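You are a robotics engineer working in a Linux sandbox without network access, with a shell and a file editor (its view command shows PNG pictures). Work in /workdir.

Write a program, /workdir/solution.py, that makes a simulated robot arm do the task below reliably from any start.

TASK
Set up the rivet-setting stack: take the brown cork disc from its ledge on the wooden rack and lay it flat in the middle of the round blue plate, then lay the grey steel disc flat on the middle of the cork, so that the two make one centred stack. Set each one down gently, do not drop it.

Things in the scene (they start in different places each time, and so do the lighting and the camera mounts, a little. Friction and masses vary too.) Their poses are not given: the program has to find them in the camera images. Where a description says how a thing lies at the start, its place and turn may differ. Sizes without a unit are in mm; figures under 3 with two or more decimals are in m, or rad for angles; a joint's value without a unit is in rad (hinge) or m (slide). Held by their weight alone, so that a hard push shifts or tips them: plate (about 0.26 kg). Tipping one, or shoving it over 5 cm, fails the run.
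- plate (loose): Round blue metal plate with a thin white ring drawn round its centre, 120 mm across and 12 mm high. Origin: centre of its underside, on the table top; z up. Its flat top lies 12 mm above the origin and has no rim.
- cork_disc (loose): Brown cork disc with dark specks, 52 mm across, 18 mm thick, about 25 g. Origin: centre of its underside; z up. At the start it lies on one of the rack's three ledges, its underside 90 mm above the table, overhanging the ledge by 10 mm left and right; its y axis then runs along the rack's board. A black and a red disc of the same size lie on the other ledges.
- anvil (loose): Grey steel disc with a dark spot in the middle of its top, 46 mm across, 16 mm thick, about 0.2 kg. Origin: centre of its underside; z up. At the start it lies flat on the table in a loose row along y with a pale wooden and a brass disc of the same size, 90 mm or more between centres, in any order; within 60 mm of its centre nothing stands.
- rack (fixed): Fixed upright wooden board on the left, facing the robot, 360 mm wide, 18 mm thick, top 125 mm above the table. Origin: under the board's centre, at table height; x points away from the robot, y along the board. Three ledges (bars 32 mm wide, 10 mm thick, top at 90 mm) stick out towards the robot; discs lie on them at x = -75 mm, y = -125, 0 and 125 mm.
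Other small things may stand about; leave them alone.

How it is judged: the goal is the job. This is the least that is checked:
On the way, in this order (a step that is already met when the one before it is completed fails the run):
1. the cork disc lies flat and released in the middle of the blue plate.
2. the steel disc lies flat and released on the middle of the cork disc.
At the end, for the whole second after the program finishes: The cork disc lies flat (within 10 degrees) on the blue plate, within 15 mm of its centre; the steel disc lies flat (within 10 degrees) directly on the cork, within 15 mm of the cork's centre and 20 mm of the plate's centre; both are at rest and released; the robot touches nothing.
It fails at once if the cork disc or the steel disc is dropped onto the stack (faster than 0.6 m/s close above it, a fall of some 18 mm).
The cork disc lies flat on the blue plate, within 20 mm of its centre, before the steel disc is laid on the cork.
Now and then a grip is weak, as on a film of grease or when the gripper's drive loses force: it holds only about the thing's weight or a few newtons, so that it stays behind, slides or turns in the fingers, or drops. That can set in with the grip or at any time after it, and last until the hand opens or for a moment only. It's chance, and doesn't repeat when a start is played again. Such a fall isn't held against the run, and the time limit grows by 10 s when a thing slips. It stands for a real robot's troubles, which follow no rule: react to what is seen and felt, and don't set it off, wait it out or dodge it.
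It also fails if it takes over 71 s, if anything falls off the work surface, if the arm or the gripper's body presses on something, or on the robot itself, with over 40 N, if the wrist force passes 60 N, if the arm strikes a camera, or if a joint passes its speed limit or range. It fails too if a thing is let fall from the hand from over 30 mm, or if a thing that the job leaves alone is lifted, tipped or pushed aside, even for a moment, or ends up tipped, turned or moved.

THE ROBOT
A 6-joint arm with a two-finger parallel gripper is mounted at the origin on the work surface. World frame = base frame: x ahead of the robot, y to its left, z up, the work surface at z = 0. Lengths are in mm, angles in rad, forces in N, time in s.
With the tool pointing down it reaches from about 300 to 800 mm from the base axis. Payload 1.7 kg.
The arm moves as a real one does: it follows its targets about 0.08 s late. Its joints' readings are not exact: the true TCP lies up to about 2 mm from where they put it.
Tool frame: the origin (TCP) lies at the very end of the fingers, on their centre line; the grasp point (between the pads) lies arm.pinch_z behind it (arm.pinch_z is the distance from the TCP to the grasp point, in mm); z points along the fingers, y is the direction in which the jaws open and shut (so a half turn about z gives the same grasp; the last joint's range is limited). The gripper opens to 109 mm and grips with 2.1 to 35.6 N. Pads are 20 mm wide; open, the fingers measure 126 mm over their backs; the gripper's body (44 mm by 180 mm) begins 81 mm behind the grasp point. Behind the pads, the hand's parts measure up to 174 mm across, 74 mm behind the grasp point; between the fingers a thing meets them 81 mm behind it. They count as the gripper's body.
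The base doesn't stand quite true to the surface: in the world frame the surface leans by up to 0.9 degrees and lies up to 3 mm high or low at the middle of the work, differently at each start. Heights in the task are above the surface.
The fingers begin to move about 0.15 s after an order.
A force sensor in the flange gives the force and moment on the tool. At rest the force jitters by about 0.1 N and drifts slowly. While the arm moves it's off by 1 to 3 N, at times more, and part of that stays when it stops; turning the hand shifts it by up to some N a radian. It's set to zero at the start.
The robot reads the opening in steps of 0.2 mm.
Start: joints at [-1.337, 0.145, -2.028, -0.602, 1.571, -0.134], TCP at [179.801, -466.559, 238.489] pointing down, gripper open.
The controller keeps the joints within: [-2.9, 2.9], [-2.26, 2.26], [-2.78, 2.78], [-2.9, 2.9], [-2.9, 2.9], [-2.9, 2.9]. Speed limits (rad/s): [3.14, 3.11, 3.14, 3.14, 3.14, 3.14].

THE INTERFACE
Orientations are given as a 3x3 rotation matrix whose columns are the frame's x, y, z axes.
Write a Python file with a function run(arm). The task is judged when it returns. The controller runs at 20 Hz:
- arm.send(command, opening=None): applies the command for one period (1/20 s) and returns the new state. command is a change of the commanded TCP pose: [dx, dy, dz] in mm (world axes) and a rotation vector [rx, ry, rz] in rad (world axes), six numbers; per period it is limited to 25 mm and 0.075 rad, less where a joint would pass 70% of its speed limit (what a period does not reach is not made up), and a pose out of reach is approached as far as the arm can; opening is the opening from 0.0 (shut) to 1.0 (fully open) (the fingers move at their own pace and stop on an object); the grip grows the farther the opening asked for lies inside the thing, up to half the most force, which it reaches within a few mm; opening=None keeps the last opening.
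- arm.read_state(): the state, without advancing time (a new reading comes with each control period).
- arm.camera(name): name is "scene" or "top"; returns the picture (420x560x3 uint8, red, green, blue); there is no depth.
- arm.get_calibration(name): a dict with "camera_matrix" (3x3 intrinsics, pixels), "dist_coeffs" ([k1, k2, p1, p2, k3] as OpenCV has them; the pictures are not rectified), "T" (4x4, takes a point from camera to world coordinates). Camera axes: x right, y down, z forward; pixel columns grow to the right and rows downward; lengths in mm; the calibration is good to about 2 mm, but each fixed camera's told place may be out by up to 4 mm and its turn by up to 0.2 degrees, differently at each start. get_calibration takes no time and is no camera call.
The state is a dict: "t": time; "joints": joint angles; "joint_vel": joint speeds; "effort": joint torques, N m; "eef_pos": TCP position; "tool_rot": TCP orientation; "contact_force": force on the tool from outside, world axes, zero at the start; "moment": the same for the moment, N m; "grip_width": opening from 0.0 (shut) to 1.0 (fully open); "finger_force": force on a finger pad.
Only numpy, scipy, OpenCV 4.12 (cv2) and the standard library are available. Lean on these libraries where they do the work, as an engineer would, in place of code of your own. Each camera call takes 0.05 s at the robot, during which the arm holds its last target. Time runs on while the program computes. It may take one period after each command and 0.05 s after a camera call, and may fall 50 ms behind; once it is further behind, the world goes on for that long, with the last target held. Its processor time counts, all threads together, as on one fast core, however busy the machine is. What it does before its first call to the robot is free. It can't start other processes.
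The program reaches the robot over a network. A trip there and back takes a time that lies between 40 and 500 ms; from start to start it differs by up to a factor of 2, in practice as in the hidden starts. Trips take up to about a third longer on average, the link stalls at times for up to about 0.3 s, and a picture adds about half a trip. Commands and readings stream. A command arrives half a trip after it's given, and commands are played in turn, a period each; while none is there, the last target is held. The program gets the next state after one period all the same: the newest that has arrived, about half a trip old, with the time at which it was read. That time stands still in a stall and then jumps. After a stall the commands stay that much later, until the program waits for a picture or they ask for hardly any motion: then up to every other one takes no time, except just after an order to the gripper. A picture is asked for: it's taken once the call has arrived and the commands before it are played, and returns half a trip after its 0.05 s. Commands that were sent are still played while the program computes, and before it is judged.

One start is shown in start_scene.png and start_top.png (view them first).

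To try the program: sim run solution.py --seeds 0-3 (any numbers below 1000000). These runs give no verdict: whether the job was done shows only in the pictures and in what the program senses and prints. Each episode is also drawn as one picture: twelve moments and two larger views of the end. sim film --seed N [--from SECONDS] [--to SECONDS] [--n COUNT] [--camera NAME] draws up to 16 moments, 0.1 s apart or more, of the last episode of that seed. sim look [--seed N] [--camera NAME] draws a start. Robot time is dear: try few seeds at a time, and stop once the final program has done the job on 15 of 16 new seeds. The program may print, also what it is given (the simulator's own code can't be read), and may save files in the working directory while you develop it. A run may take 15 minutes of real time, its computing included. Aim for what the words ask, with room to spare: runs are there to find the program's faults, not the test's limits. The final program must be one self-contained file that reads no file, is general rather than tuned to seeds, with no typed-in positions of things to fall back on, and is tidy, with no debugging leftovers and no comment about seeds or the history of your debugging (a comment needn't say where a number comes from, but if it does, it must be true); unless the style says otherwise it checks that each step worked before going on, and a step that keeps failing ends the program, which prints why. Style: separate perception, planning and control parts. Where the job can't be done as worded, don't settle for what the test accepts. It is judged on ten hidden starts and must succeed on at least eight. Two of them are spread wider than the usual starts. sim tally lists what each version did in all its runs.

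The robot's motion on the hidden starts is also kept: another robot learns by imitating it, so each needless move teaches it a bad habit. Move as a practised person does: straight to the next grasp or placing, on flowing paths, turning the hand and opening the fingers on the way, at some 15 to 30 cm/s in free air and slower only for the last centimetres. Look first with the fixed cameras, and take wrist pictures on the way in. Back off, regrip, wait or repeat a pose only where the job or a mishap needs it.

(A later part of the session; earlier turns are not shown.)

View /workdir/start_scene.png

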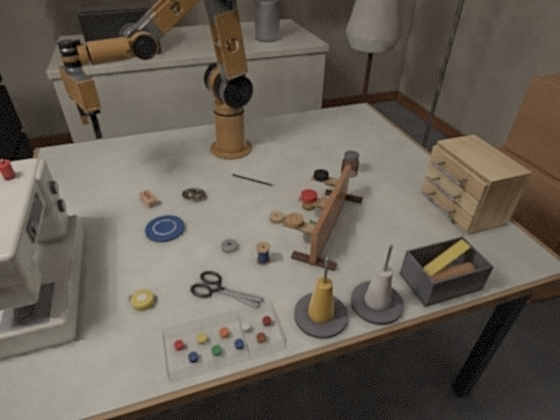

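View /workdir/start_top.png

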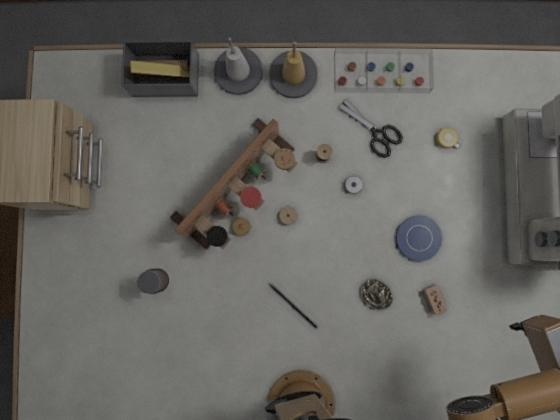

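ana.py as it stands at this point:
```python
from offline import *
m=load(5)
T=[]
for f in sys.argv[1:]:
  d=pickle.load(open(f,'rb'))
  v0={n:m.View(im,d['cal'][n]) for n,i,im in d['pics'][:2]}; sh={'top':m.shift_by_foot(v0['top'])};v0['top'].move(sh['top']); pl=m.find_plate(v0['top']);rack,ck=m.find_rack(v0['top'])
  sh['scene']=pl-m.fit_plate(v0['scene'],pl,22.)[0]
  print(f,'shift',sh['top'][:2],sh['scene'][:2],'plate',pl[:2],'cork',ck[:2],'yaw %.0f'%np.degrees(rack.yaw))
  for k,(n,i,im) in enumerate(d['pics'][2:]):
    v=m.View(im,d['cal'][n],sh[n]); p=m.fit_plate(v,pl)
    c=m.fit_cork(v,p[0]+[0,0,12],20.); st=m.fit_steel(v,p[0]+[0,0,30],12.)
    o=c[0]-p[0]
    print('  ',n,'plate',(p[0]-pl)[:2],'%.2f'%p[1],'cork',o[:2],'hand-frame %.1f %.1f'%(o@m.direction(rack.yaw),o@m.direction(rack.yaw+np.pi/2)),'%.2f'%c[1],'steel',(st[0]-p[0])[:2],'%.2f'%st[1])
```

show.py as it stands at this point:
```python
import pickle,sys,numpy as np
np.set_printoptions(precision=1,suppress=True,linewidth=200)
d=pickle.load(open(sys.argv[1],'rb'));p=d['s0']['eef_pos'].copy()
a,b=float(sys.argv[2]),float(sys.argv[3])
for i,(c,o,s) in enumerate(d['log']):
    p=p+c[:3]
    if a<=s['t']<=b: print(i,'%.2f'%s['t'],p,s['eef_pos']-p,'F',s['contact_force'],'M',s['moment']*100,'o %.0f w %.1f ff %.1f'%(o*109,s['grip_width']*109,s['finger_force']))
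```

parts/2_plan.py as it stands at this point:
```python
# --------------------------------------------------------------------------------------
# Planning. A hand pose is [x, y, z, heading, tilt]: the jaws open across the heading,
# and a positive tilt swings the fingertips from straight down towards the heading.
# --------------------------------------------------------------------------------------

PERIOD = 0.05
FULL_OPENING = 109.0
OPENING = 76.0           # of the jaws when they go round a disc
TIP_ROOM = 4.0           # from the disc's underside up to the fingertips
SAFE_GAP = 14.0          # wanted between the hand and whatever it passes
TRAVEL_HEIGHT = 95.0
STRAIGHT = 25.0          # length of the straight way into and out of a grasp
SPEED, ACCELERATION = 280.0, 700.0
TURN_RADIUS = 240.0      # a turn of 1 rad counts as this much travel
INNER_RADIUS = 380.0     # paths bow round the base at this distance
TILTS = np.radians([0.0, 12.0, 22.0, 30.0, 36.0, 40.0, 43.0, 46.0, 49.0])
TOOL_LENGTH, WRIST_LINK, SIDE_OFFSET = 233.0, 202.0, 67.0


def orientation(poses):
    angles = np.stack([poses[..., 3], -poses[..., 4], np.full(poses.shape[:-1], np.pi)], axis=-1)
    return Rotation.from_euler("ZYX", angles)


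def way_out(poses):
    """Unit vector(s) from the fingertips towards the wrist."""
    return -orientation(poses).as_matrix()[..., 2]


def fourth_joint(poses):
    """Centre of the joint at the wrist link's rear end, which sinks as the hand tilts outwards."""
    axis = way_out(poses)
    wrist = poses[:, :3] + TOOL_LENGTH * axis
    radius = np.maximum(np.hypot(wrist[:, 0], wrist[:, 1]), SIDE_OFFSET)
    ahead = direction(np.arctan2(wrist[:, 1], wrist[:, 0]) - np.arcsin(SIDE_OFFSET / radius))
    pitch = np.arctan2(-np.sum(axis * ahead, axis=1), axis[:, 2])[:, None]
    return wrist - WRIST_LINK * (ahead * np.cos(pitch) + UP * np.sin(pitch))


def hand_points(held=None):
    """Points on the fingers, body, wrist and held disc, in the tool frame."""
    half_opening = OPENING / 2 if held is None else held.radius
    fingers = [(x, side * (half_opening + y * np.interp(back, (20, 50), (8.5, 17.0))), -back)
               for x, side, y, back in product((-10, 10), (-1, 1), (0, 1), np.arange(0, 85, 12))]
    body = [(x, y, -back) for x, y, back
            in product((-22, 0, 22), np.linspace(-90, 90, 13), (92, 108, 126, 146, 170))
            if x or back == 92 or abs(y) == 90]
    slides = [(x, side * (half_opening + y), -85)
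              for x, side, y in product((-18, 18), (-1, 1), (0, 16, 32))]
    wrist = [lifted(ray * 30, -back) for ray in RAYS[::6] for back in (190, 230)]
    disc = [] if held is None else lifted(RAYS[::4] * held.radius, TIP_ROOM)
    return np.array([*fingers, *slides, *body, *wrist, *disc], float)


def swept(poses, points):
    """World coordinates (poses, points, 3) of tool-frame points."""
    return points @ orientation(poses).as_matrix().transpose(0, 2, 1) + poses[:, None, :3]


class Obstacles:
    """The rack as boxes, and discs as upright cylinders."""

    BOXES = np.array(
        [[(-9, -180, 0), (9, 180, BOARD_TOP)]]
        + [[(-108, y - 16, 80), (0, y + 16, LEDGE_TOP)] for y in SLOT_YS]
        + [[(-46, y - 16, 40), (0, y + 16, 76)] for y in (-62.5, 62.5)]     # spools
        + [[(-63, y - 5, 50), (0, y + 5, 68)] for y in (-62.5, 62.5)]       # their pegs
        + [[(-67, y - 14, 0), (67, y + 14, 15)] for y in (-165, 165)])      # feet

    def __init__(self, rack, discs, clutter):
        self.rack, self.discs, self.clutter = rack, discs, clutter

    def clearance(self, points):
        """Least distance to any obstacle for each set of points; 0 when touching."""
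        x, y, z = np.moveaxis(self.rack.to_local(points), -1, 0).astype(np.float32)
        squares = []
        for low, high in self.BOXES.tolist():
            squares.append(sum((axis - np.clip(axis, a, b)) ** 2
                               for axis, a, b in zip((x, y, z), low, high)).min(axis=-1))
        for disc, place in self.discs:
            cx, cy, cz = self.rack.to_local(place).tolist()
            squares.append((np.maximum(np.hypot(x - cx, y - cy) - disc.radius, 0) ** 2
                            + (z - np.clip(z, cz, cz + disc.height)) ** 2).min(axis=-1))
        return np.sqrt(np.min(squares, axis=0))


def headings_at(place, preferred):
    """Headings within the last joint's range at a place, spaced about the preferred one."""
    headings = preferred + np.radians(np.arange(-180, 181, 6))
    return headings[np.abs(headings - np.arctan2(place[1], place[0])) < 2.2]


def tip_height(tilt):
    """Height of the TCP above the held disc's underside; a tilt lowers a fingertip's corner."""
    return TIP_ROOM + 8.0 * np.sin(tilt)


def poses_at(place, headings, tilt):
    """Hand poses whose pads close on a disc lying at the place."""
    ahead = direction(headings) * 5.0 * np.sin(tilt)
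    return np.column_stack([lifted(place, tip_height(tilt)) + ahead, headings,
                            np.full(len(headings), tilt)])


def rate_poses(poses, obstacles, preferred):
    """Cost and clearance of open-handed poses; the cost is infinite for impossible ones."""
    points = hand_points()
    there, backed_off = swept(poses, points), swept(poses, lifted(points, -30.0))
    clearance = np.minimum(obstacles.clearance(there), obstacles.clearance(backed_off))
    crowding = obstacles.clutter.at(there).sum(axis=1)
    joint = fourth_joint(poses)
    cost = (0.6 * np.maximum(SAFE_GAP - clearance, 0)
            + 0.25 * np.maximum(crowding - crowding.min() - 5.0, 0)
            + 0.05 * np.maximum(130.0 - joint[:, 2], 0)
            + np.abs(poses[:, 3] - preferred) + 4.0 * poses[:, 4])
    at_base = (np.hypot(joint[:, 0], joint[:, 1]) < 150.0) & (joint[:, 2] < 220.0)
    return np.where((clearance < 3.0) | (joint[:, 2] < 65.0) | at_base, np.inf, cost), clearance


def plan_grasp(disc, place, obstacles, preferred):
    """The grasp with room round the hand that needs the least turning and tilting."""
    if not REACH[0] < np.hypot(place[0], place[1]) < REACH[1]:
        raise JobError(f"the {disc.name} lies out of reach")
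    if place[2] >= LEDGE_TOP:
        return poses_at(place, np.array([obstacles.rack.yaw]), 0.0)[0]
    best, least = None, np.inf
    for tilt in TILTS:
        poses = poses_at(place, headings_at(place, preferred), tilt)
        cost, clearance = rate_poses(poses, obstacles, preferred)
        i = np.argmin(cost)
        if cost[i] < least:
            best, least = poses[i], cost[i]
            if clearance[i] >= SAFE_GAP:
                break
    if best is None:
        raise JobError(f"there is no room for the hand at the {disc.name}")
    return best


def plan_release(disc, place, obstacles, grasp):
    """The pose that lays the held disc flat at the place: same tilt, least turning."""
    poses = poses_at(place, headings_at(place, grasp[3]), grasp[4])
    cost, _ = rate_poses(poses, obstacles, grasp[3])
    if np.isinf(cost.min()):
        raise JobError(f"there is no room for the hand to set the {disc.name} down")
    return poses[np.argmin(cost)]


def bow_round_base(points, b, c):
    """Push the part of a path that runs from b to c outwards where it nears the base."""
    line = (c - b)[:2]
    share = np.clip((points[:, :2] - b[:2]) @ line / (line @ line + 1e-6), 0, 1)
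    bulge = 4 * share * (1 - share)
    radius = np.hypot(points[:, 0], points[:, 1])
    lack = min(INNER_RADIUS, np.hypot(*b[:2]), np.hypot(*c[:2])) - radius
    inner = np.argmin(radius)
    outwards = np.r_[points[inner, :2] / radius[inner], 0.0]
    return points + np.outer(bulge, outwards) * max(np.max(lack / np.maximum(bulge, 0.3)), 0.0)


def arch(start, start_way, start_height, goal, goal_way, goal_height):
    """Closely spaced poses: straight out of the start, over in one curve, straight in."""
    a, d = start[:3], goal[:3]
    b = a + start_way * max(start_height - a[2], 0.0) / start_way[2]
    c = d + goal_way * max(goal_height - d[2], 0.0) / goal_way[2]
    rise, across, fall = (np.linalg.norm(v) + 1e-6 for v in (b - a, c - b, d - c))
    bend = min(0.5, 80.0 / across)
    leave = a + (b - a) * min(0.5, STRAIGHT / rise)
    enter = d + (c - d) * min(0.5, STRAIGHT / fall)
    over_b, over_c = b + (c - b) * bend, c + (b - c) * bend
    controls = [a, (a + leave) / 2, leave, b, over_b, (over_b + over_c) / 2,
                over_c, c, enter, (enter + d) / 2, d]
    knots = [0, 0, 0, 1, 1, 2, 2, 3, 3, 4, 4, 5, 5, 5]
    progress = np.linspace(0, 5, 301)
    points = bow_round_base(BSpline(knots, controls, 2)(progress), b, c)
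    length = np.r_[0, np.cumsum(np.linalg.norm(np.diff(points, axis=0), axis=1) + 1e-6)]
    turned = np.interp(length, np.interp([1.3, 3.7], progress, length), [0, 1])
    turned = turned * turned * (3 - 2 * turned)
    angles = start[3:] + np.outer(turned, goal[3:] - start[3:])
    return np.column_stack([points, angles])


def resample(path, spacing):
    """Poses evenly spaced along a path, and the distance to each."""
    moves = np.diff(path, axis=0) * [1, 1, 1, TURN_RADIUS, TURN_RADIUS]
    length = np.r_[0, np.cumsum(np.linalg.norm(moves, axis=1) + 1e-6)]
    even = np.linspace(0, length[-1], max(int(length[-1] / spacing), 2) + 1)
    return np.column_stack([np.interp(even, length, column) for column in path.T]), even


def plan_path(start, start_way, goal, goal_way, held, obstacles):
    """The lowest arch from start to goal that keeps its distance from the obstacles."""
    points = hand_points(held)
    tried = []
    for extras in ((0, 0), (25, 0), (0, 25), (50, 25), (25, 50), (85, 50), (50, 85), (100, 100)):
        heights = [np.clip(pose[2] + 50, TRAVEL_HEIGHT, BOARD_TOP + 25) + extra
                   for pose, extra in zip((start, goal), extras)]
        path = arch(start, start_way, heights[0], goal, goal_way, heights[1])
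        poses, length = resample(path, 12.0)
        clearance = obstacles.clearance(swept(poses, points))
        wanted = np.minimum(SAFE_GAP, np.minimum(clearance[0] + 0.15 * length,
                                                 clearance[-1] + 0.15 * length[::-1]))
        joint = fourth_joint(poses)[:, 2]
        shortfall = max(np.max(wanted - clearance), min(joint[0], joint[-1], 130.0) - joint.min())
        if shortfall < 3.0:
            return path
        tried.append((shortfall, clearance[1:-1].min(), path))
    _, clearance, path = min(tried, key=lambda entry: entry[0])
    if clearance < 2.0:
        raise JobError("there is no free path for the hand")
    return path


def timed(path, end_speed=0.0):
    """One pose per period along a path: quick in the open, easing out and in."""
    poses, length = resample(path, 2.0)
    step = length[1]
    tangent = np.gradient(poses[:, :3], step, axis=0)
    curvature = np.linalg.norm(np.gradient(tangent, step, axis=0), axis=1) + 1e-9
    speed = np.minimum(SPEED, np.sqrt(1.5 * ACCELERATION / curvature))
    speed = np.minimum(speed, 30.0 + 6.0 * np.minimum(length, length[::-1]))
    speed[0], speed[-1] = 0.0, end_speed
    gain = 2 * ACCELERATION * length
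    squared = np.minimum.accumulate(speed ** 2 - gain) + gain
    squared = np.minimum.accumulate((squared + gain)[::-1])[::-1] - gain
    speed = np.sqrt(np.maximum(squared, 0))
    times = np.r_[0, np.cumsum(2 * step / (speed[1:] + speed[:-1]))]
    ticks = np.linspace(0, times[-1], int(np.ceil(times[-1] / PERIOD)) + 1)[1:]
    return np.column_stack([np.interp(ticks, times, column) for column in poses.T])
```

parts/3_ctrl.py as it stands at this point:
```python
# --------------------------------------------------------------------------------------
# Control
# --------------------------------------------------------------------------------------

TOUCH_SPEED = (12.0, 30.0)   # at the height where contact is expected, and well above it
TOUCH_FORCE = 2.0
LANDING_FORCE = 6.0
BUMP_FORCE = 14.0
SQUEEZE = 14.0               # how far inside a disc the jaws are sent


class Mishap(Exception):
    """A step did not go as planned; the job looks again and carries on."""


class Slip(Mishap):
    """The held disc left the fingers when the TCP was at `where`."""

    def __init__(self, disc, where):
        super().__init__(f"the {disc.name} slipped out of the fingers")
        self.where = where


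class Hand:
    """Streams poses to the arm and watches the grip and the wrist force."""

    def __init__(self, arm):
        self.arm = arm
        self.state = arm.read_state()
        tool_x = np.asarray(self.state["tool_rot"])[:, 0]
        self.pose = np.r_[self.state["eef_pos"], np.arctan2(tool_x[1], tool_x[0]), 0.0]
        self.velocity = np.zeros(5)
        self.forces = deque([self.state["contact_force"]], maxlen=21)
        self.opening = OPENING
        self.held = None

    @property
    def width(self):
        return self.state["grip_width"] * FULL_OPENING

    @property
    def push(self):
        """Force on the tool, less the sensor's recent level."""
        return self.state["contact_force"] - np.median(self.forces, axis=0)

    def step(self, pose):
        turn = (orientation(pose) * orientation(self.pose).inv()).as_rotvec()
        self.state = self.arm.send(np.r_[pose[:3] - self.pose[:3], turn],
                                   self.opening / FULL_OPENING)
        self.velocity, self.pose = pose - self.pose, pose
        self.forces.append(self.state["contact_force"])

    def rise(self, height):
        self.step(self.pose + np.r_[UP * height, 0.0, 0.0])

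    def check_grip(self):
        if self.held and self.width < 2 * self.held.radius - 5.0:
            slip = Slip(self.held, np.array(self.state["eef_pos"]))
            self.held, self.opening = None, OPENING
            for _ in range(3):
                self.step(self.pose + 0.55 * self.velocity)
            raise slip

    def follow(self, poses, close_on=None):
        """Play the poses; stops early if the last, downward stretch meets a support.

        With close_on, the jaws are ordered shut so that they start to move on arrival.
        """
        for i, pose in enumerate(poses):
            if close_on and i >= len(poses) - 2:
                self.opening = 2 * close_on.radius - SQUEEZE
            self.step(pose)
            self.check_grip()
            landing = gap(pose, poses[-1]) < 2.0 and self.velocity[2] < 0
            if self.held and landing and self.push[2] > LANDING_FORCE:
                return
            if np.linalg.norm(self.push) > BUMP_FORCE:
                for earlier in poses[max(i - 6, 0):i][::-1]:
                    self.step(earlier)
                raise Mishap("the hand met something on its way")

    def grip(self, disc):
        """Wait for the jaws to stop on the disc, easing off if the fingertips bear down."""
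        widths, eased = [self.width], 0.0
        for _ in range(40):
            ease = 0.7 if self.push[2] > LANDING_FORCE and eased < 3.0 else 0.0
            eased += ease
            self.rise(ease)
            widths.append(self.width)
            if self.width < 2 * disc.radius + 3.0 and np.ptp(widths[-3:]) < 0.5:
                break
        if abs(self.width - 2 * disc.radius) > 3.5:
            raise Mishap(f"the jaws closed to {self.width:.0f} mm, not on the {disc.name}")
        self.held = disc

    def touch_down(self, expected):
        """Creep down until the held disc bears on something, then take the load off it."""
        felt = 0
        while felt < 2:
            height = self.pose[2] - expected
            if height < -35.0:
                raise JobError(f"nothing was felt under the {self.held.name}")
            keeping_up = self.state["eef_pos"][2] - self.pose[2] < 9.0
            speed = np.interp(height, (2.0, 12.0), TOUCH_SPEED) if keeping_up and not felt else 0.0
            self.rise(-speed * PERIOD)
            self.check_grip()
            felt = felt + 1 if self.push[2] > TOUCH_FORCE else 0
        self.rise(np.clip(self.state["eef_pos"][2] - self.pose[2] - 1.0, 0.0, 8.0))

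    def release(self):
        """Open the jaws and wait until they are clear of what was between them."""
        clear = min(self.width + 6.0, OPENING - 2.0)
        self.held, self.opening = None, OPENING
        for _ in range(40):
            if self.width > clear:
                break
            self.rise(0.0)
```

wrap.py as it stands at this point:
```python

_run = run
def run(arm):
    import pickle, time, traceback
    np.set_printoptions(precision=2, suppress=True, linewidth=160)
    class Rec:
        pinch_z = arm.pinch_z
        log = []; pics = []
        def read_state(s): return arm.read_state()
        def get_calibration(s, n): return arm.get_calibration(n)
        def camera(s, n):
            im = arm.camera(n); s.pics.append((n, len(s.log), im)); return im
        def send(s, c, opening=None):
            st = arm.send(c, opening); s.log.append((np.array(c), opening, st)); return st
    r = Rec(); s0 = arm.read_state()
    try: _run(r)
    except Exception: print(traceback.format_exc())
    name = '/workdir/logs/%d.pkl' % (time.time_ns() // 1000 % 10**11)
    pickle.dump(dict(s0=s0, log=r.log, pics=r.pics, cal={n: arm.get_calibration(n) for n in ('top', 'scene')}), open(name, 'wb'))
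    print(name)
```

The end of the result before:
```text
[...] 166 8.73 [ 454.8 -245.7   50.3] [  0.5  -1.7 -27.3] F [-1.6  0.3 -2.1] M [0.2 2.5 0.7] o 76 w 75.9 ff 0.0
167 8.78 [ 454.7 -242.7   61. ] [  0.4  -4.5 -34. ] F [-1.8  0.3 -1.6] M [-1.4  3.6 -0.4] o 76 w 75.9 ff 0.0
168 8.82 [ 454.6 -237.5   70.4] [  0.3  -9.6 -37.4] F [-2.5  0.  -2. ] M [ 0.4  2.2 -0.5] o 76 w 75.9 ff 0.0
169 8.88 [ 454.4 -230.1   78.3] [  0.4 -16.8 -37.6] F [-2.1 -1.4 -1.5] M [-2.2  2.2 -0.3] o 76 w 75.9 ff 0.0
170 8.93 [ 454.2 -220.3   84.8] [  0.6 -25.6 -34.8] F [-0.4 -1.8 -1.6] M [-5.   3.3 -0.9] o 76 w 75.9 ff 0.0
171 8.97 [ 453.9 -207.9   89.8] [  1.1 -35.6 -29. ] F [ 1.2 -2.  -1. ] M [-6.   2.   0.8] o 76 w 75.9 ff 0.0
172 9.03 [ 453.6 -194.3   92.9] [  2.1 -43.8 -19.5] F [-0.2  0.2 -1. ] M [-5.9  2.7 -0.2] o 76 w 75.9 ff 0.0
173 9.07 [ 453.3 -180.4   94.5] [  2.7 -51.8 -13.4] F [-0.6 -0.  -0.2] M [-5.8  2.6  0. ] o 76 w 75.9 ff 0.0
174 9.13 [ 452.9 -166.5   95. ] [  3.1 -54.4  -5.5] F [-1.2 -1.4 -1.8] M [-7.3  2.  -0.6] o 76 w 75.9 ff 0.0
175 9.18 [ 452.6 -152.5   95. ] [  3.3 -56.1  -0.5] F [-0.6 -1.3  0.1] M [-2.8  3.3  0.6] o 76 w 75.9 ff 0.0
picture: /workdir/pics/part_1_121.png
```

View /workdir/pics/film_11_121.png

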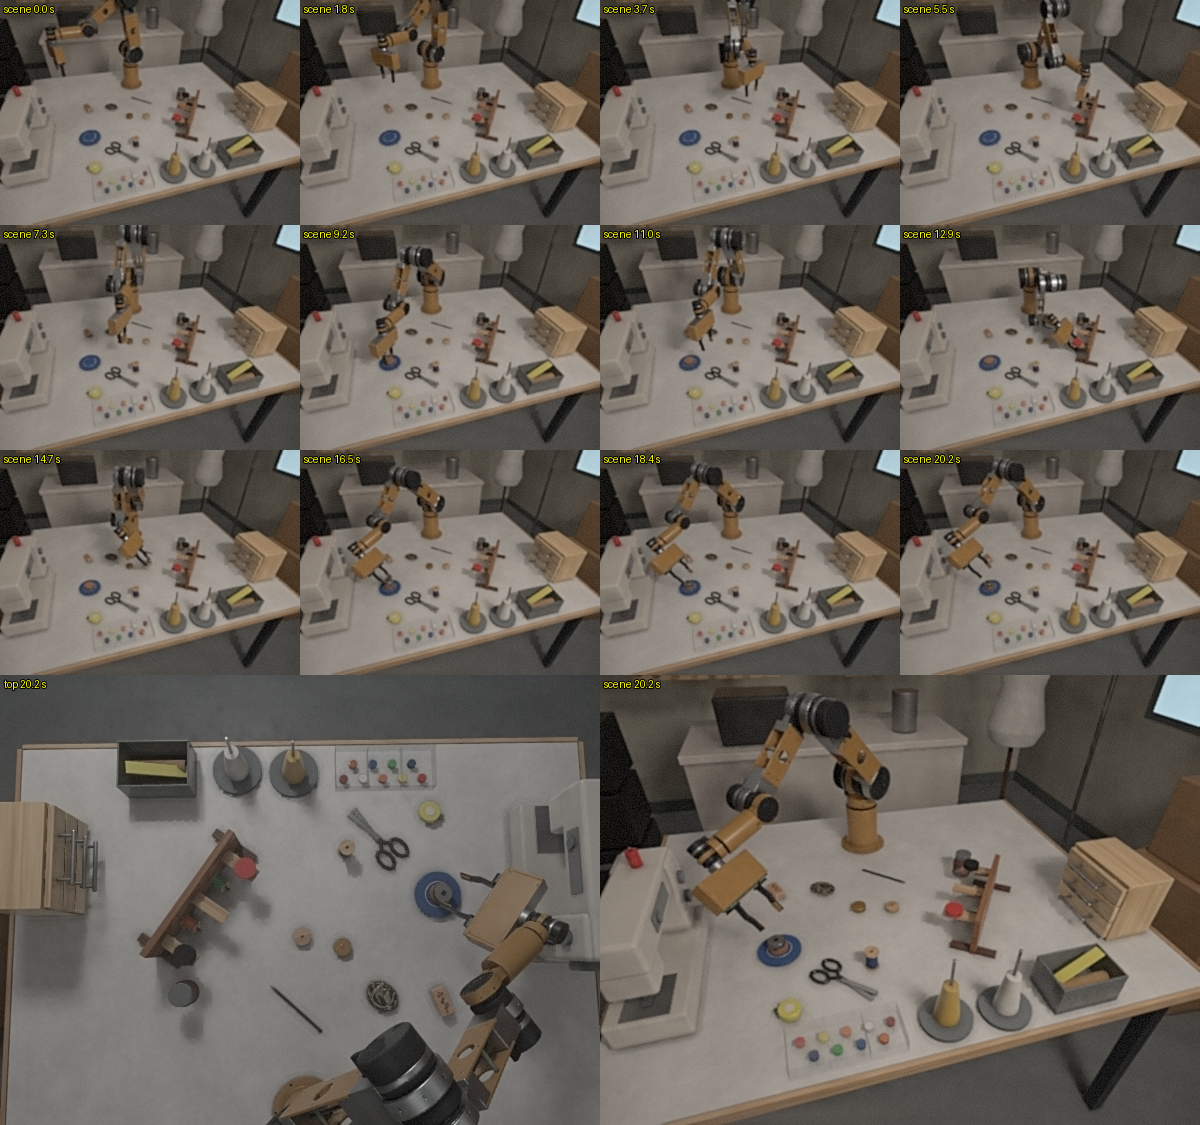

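```bash
cd /workdir; python3 - <<'E'
s=open('parts/2_plan.py').read()
s=s.replace('''    """The pose that lays the held disc flat at the place: same tilt, least turning."""
    poses = poses_at(place, headings_at(place, grasp[3]), grasp[4])
    cost, _ = rate_poses(poses, obstacles, grasp[3])
''','''    """The pose that lays the held disc flat at the place, with the tilt it was taken with.

    An upright hand turns as little as it can; a tilted one leans back over the way it came.
    """
    preferred = grasp[3]
    if grasp[4] > 0.3 and gap(place, grasp) > 100.0:
        preferred = np.arctan2(place[1] - grasp[1], place[0] - grasp[0])
    poses = poses_at(place, headings_at(place, preferred), grasp[4])
    cost, _ = rate_poses(poses, obstacles, preferred)
''')
open('parts/2_plan.py','w').write(s)
s=open('parts/3_ctrl.py').read()
s=s.replace("        while felt < 2:","        while felt < 2 and self.push[2] < 2 * TOUCH_FORCE:")
s=s.replace("self.pose[2] - 1.0, 0.0, 8.0","self.pose[2], 0.0, 8.0")
open('parts/3_ctrl.py','w').write(s)
s=open('wrap.py').read()
s=s.replace('''            st = arm.send(c, opening);''','''            if opening < .5 and s.log and s.log[-1][1] > .5: s.n += 1; s.p0 = None
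            if opening < .5 and s.n in INJECT:
                w = s.log[-1][2]
                if s.p0 is None and w['finger_force'] > 5: s.p0 = np.zeros(3); s.k = 0; s.w = w['grip_width']
                if s.p0 is not None:
                    s.p0 = s.p0 + c[:3]
                    if np.linalg.norm(s.p0) >= INJECT[s.n]:
                        s.k += 1
                        if s.k <= (6 if INJECT[s.n] == 0 else 3): st = arm.send(c, s.w + .03); s.log.append((np.array(c), opening, st)); return st
            st = arm.send(c, opening);''').replace("log = []; pics = []","log = []; pics = []; n = 0; p0 = None")
open('wrap.py','w').write(s)
E
mk(){ (cat parts/*.py wrap.py; echo "INJECT=$1") > dev.py; }
mk "{1:250,3:120}"; sim run dev.py --seeds 4-5; mk "{1:0,3:0}"; sim run dev.py --seeds 6
```

```text
seed 4: ran (31.27 s, 0.23 s of it while the program computed)
  peaks (forces smoothed over 0.04 s; joint_speed as a share of its limit): {'wrist_N': 7.59, 'joint_speed': 0.35}
  printed:
    the cork disc slipped out of the fingers; trying again
    the steel disc slipped out of the fingers; trying again
    stack done: cork 5.4 mm off the plate's centre, steel 8.5 mm off the cork's
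    /workdir/logs/15214579178.pkl
seed 5: ran (30.6 s, 0.21 s of it while the program computed)
  peaks (forces smoothed over 0.04 s; joint_speed as a share of its limit): {'wrist_N': 7.26, 'joint_speed': 0.3}
  printed:
    the cork disc slipped out of the fingers; trying again
    the steel disc slipped out of the fingers; trying again
    stack done: cork 2.8 mm off the plate's centre, steel 2.2 mm off the cork's
    /workdir/logs/15214175488.pkl
seed 4 drawn, picture: /workdir/pics/film_16_4.png
seed 5 drawn, picture: /workdir/pics/film_16_5.png
2 run
seed 6: ran (23.32 s, 0.08 s of it while the program computed)
  peaks (forces smoothed over 0.04 s; joint_speed as a share of its limit): {'wrist_N': 17.32, 'joint_speed': 0.26}
  printed:
    the cork disc slipped out of the fingers; taking it again
    the steel disc slipped out of the fingers; taking it again
    stack done: cork 5.2 mm off the plate's centre, steel 2.6 mm off the cork's
    /workdir/logs/15237050622.pkl
seed 6 drawn, picture: /workdir/pics/film_17_6.png
1 run
```

View /workdir/pics/film_16_4.png

```bash
cd /workdir; python3 ana.py logs/152*.pkl; python3 show.py logs/15237050622.pkl 4.6 7.6
cat > pp.py <<'E'
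import pickle,cv2,numpy as np,sys
R=[]
for f in sys.argv[1:]:
  d=pickle.load(open(f,'rb')); R+=[im[...,::-1] for n,_,im in d['pics'][2:]]
R+=[R[0]*0]*(-len(R)%3)
cv2.imwrite('/tmp/a.png',np.vstack([np.hstack(R[i:i+3]) for i in range(0,len(R),3)]))
E
python3 pp.py logs/1521*.pkl
```

View /tmp/a.png

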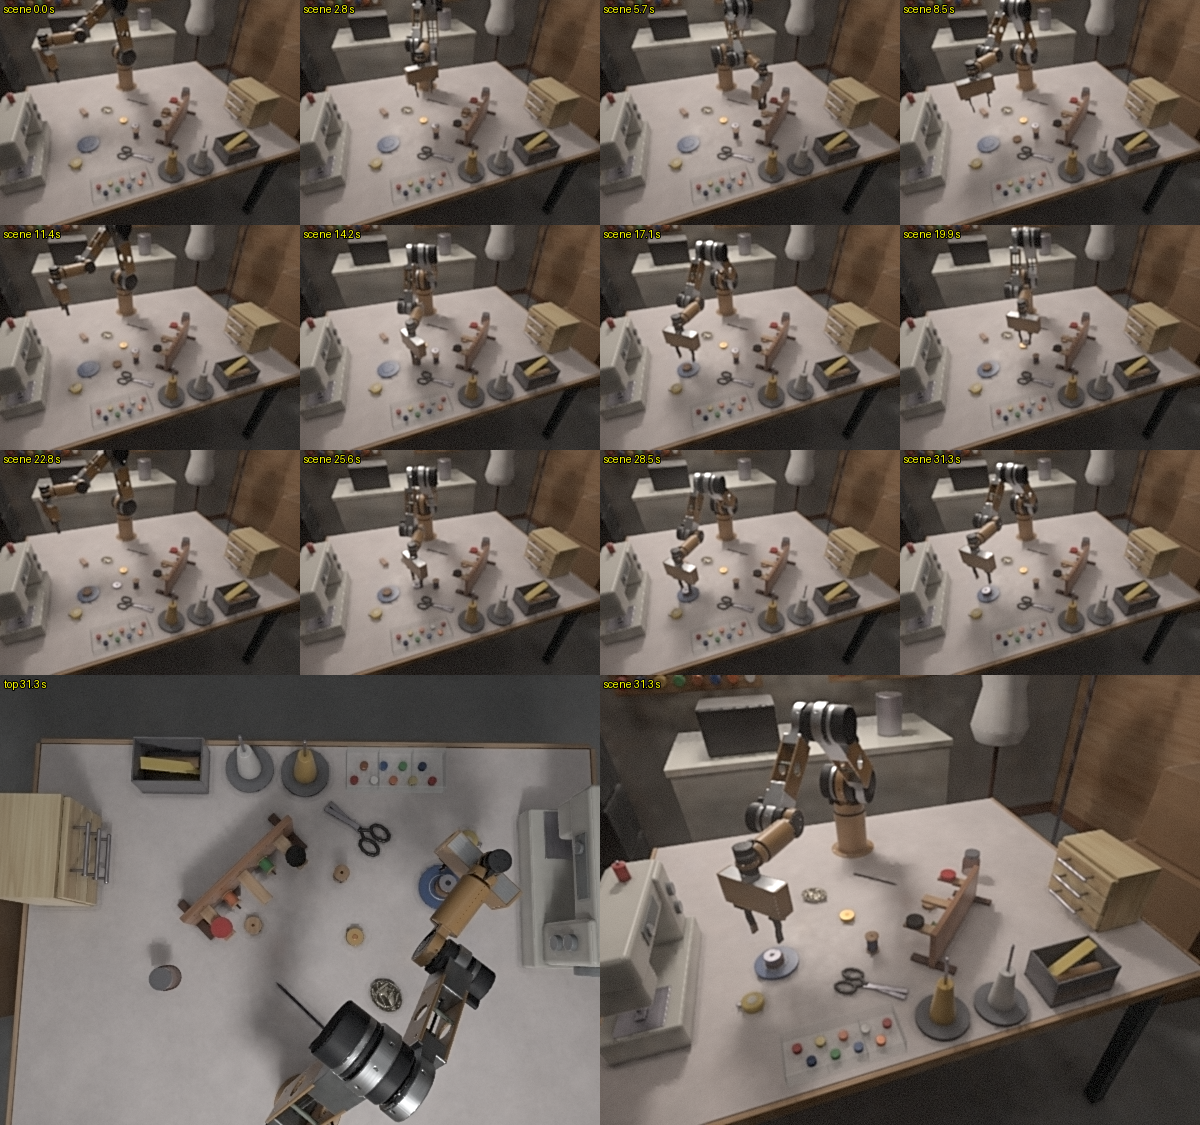

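```text
logs/15214175488.pkl shift [-1.7 -0. ] [-8.6  2.9] plate [ 588.2 -315.3] cork [535.  167.3] yaw 23
   top plate [0. 0.] 0.82 cork [ 5.4 11.8] hand-frame 9.6 8.7 0.15 steel [ -4.4 -13.3] 0.01
   top plate [ 0.  -0.2] 0.84 cork [ 1.8 -2. ] hand-frame 0.9 -2.6 0.80 steel [1.2 8.4] 0.00
   top plate [ 0.  -0.2] 0.82 cork [ 1.8 -2. ] hand-frame 0.9 -2.6 0.79 steel [1.7 8.5] 0.00
   scene plate [-1.4 -0.2] 0.61 cork [3.8 2. ] hand-frame 4.3 0.3 0.47 steel [ 4.  -3.2] 0.80
logs/15214579178.pkl shift [ 3.7 -1.4] [10.3 -2.9] plate [ 564.4 -344.4] cork [535.9 124. ] yaw 44
   top plate [0. 0.] 0.73 cork [-12.4  -1.4] hand-frame -9.8 7.7 0.13 steel [-13.8 -12.2] 0.02
   top plate [0. 0.] 0.76 cork [-0.8 -8.2] hand-frame -6.3 -5.3 0.65 steel [-3.8  7.2] 0.00
   top plate [0. 0.] 0.73 cork [-4. -4.] hand-frame -5.7 -0.1 0.59 steel [-3.8  7.2] 0.00
   scene plate [-0.2 -0.8] 0.26 cork [ 1.  -4.6] hand-frame -2.5 -4.0 0.28 steel [ 7.8 -6. ] 0.88
logs/15237050622.pkl shift [3.  3.5] [1.8 0.9] plate [ 485.5 -318.1] cork [614.7 253.5] yaw 41
   top plate [ 1.  -0.1] 0.63 cork [-0.2 -5.2] hand-frame -3.6 -3.8 0.63 steel [2.4 7.6] 0.01
   scene plate [-4.4 -0.5] 0.30 cork [ 4.4 -3.4] hand-frame 1.1 -5.5 0.37 steel [ 2.4 -5.4] 0.66
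84 4.61 [614.7 253.5  95. ] [-1.5 -2.4 29.7] F [-4.  -2.   0.3] M [ -3.7  11.5 -15.2] o 38 w 75.9 ff 0.0
85 4.66 [614.7 253.5  94. ] [-0.9 -1.2 24. ] F [-5.  -2.8  0.1] M [ -7.4  13.1 -15. ] o 38 w 75.9 ff 0.0
86 4.70 [614.7 253.5  94. ] [ 0.4 -0.8 19.7] F [-4.3 -2.7  1.1] M [-10.5   8.6 -15.8] o 38 w 75.9 ff 0.0
87 4.76 [614.7 253.5  94. ] [ 1.2 -0.6 13.9] F [-3.7 -2.9  1.1] M [-10.1  12.5 -16.9] o 38 w 75.9 ff 0.0
88 4.80 [614.7 253.5  94. ] [ 1.  -0.6 10. ] F [-3.4 -2.2  0.3] M [ -7.1  10.8 -15.9] o 38 w 75.9 ff 0.0
89 4.86 [614.7 253.5  94. ] [ 0.6 -0.7  5.7] F [-3.9 -2.5 -0. ] M [ -8.2  12.2 -14.3] o 38 w 75.9 ff 0.0
90 4.91 [614.7 253.5  94. ] [ 0.4 -0.8  3.3] F [-3.8 -2.  -0.2] M [ -8.4  13.2 -16. ] o 38 w 75.9 ff 0.0
91 4.96 [614.7 253.5  94. ] [ 0.4 -0.8  2.1] F [-4.1 -2.3 -0. ] M [ -8.6  11.8 -15.5] o 38 w 75.9 ff 0.0
92 5.01 [614.7 253.5  94. ] [ 0.5 -0.8  1.7] F [-4.3 -2.4  0.2] M [ -8.2  14.5 -17.8] o 38 w 73.5 ff 0.0
93 5.05 [614.7 253.5  94. ] [ 0.6 -0.7  1.7] F [-4.7 -2.4  0.5] M [ -9.6  13.  -16.6] o 38 w 68.5 ff 0.0
94 5.11 [614.7 253.5  94. ] [ 0.7 -0.7  1.8] F [-4.4 -2.7  0.1] M [ -8.5  11.8 -16.9] o 38 w 60.2 ff 0.0
95 5.16 [614.7 253.5  94. ] [ 0.6 -0.7  1.7] F [-4.6 -2.6  0.1] M [ -5.1  19.1 -16.7] o 38 w 52.5 ff 0.3
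96 5.21 [614.7 253.5  94. ] [ 0.7 -0.7  1.7] F [-4.3 -2.6  0. ] M [ -9.   13.2 -17.3] o 38 w 51.7 ff 17.8
97 5.26 [614.7 253.5  94. ] [ 0.7 -0.7  1.7] F [-4.2 -2.7 -0. ] M [-10.9  14.  -16.4] o 38 w 51.7 ff 17.8
98 5.30 [614.7 253.5  94. ] [ 0.7 -0.7  1.7] F [-4.5 -2.6  0.3] M [ -8.5  12.1 -17. ] o 38 w 51.7 ff 17.8
99 5.36 [614.7 253.5  95. ] [ 0.7 -0.7  0.7] F [-4.4 -2.7 -0.1] M [-10.   14.7 -16.8] o 38 w 51.7 ff 17.8
100 5.41 [614.7 253.5  96.2] [ 0.7 -0.7 -0.4] F [-4.9 -2.5  0.1] M [ -8.5  13.7 -15.9] o 38 w 51.7 ff 17.8
101 5.46 [614.7 253.5  98.7] [ 0.7 -0.7 -2.9] F [-4.6 -2.8  0.4] M [ -9.1  13.6 -16.5] o 38 w 51.7 ff 17.8
102 5.50 [614.7 253.5 102. ] [ 0.7 -0.7 -6.3] F [-4.9 -2.8  2.9] M [-12.7  28.1 -16.7] o 38 w 51.7 ff 17.8
103 5.56 [614.7 253.5 106.5] [  0.7  -0.7 -10.8] F [-4.5 -4.   2.6] M [-19.7  16.9 -15.2] o 38 w 51.7 ff 17.8
104 5.61 [614.7 253.5 112.5] [  0.7  -0.5 -16.8] F [-4.3 -3.7  3.4] M [-26.3   9.3 -14.9] o 38 w 51.7 ff 17.8
105 5.66 [614.7 253.5 119.6] [  0.6  -0.4 -24.1] F [-3.5 -3.2 -0.2] M [-10.4   9.9 -13.9] o 38 w 53.4 ff 0.0
106 5.71 [614.3 252.  125.4] [  0.8   1.2 -29.8] F [-4.  -2.6  0. ] M [-10.1  11.9 -14.4] o 38 w 54.4 ff 0.0
107 5.76 [613.4 247.9 130.1] [  1.5   5.2 -34.6] F [-4.7 -1.9  0.7] M [ -8.8   8.9 -14. ] o 38 w 54.8 ff 0.0
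108 5.80 [611.9 241.2 133.9] [  2.   11.7 -38.1] F [-4.7 -2.8 -0.5] M [ -8.5  12.9 -15.2] o 38 w 54.8 ff 0.0
109 5.85 [609.9 232.2 136.5] [  2.7  20.3 -38.8] F [-4.2 -2.8 -1. ] M [ -5.9   9.4 -13.5] o 38 w 55.0 ff 0.0
110 5.90 [607.4 221.3 138.1] [  4.2  30.9 -36.3] F [-4.2 -2.  -1.6] M [ -5.   13.3 -14.2] o 38 w 55.0 ff 0.0
111 5.96 [604.5 208.6 138.7] [  7.3  43.7 -28.8] F [-4.3 -2.   0.1] M [ -4.6  11.2 -15.7] o 38 w 52.4 ff 0.0
112 6.01 [601.5 195.1 138.5] [ 11.   57.4 -20.3] F [-4.2 -2.  -0. ] M [ -4.4   8.  -16.3] o 38 w 46.3 ff 0.0
113 6.06 [599.8 187.7 138.5] [ 12.9  64.2 -12.4] F [-4.9 -1.5 -0.3] M [  1.   14.7 -13.7] o 76 w 41.1 ff 0.0
114 6.11 [598.9 183.6 138.4] [14.5 65.2 -4.9] F [-5.5 -0.8  0.9] M [  3.8  10.  -15.5] o 76 w 39.0 ff 0.0
115 6.15 [598.4 181.3 138.4] [14.4 61.9 -0.6] F [-4.  -0.7  0.9] M [  3.3   8.1 -13.4] o 76 w 38.5 ff 0.0
116 6.20 [598.4 181.3 139.4] [11.6 52.3  0.4] F [-4.9 -0.5  2.2] M [ -2.6   8.  -13. ] o 76 w 38.1 ff 0.0
117 6.26 [598.4 181.3 140.4] [ 7.4 38.4 -0.3] F [-4.4 -0.8  1.4] M [ -3.   12.2 -15.4] o 76 w 38.0 ff 0.0
118 6.30 [598.4 181.3 142.8] [ 4.9 27.6 -2.5] F [-4.3 -2.1  0.4] M [ -5.9  12.1 -13.3] o 76 w 38.0 ff 0.0
119 6.36 [598.5 182.2 145.5] [ 1.7 12.8 -5.2] F [-4.4 -2.3  0.2] M [-15.4  14.8 -15. ] o 76 w 38.0 ff 0.0
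120 6.41 [599.3 185.5 147.1] [-0.5  1.5 -6.6] F [-4.5 -2.1 -0.1] M [-18.7  14.7 -14.4] o 76 w 38.0 ff 0.0
121 6.45 [600.5 190.7 147.8] [-2.  -7.5 -7.1] F [-4.6 -3.4 -0.1] M [-13.5  12.7 -14.4] o 76 w 39.9 ff 0.0
122 6.51 [602.  197.6 148. ] [ -3.7 -16.4  -7.3] F [-4.3 -2.  -0.4] M [ -9.1  14.6 -15.5] o 76 w 46.6 ff 0.0
123 6.55 [603.9 206.  147.8] [ -5.6 -24.8  -6.9] F [-4.7 -2.1 -0. ] M [ -4.2  13.  -16.2] o 76 w 52.5 ff 0.0
124 6.61 [606.2 216.  147.1] [ -7.6 -34.8  -5.4] F [-3.9 -2.6 -0.7] M [ -8.6  10.6 -15.3] o 76 w 61.4 ff 0.0
125 6.66 [608.7 227.1 145.7] [-10.4 -46.   -2.5] F [-4.9 -2.  -0.6] M [ -5.1  13.6 -15. ] o 76 w 69.2 ff 0.0
126 6.70 [610.9 237.  142.8] [-12.8 -55.4   1.8] F [-4.2 -2.9 -1.1] M [-13.5  12.2 -13.8] o 76 w 73.2 ff 0.0
127 6.76 [612.6 244.5 138.5] [-13.2 -59.5   9. ] F [-3.8 -3.3 -2.1] M [-12.3  12.2 -14. ] o 76 w 75.2 ff 0.0
128 6.80 [613.8 249.6 133. ] [-12.5 -60.   17.3] F [-3.7 -3.2  1.1] M [-11.7  13.4 -15.6] o 76 w 75.6 ff 0.0
129 6.86 [614.5 252.6 126.4] [-10.2 -54.   27. ] F [-3.6 -3.6  1.5] M [-12.9  14.  -16.7] o 76 w 75.9 ff 0.0
130 6.90 [614.7 253.5 118.4] [ -8.5 -47.3  35.6] F [-4.4 -4.7  0.6] M [-12.1  12.  -15.5] o 76 w 75.9 ff 0.0
131 6.96 [614.7 253.5 111.3] [ -5.8 -35.1  41.9] F [-4.2 -2.7  2.1] M [ -9.3  12.  -15.3] o 76 w 75.9 ff 0.0
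132 7.01 [614.7 253.5 105.7] [ -3.4 -24.3  45.5] F [-5.2 -1.5  1.2] M [ -8.1  12.5 -16.9] o 76 w 75.9 ff 0.0
133 7.06 [614.7 253.5 101.5] [ -1.4 -14.6  46.2] F [-4.  -1.3  2.4] M [ -1.5   8.5 -15.2] o 76 w 75.9 ff 0.0
134 7.11 [614.7 253.5  98.4] [-0.8 -7.3 43.7] F [-5.  -0.8  2.2] M [ -3.   10.8 -15.8] o 76 w 75.9 ff 0.0
135 7.15 [614.7 253.5  96. ] [-1.1 -3.4 40. ] F [-4.  -2.4  0.6] M [ -5.4  12.9 -15.8] o 76 w 75.9 ff 0.0
136 7.20 [614.7 253.5  95. ] [-0.9 -0.6 33.6] F [-4.1 -2.2 -0.5] M [ -6.5  17.3 -18.1] o 38 w 75.9 ff 0.0
137 7.25 [614.7 253.5  94. ] [ 0.4  0.6 27.8] F [-4.2 -1.8 -0.5] M [ -6.9  10.7 -14.9] o 38 w 75.9 ff 0.0
138 7.30 [614.7 253.5  94. ] [ 1.3  0.9 21.6] F [-4.  -1.8  2.1] M [ -8.    9.6 -15.3] o 38 w 75.9 ff 0.0
139 7.35 [614.7 253.5  94. ] [ 1.3  0.9 15.7] F [-4.7 -2.3  0.9] M [-10.6  12.3 -14.9] o 38 w 75.9 ff 0.0
140 7.41 [614.7 253.5  94. ] [ 0.8  0.8 10.1] F [-3.8 -2.4  1.2] M [-10.   12.1 -14.1] o 38 w 75.9 ff 0.0
141 7.46 [614.7 253.5  94. ] [0.5 0.7 6.5] F [-4.5 -2.7 -0. ] M [-10.7  13.8 -17.2] o 38 w 75.9 ff 0.0
142 7.50 [614.7 253.5  94. ] [0.3 0.6 4.4] F [-4.4 -3.  -0.5] M [ -9.2  13.  -16.2] o 38 w 75.9 ff 0.0
143 7.55 [614.7 253.5  94. ] [0.2 0.6 3. ] F [-3.9 -2.8 -0.1] M [ -8.5  12.2 -14.5] o 38 w 75.9 ff 0.0
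```

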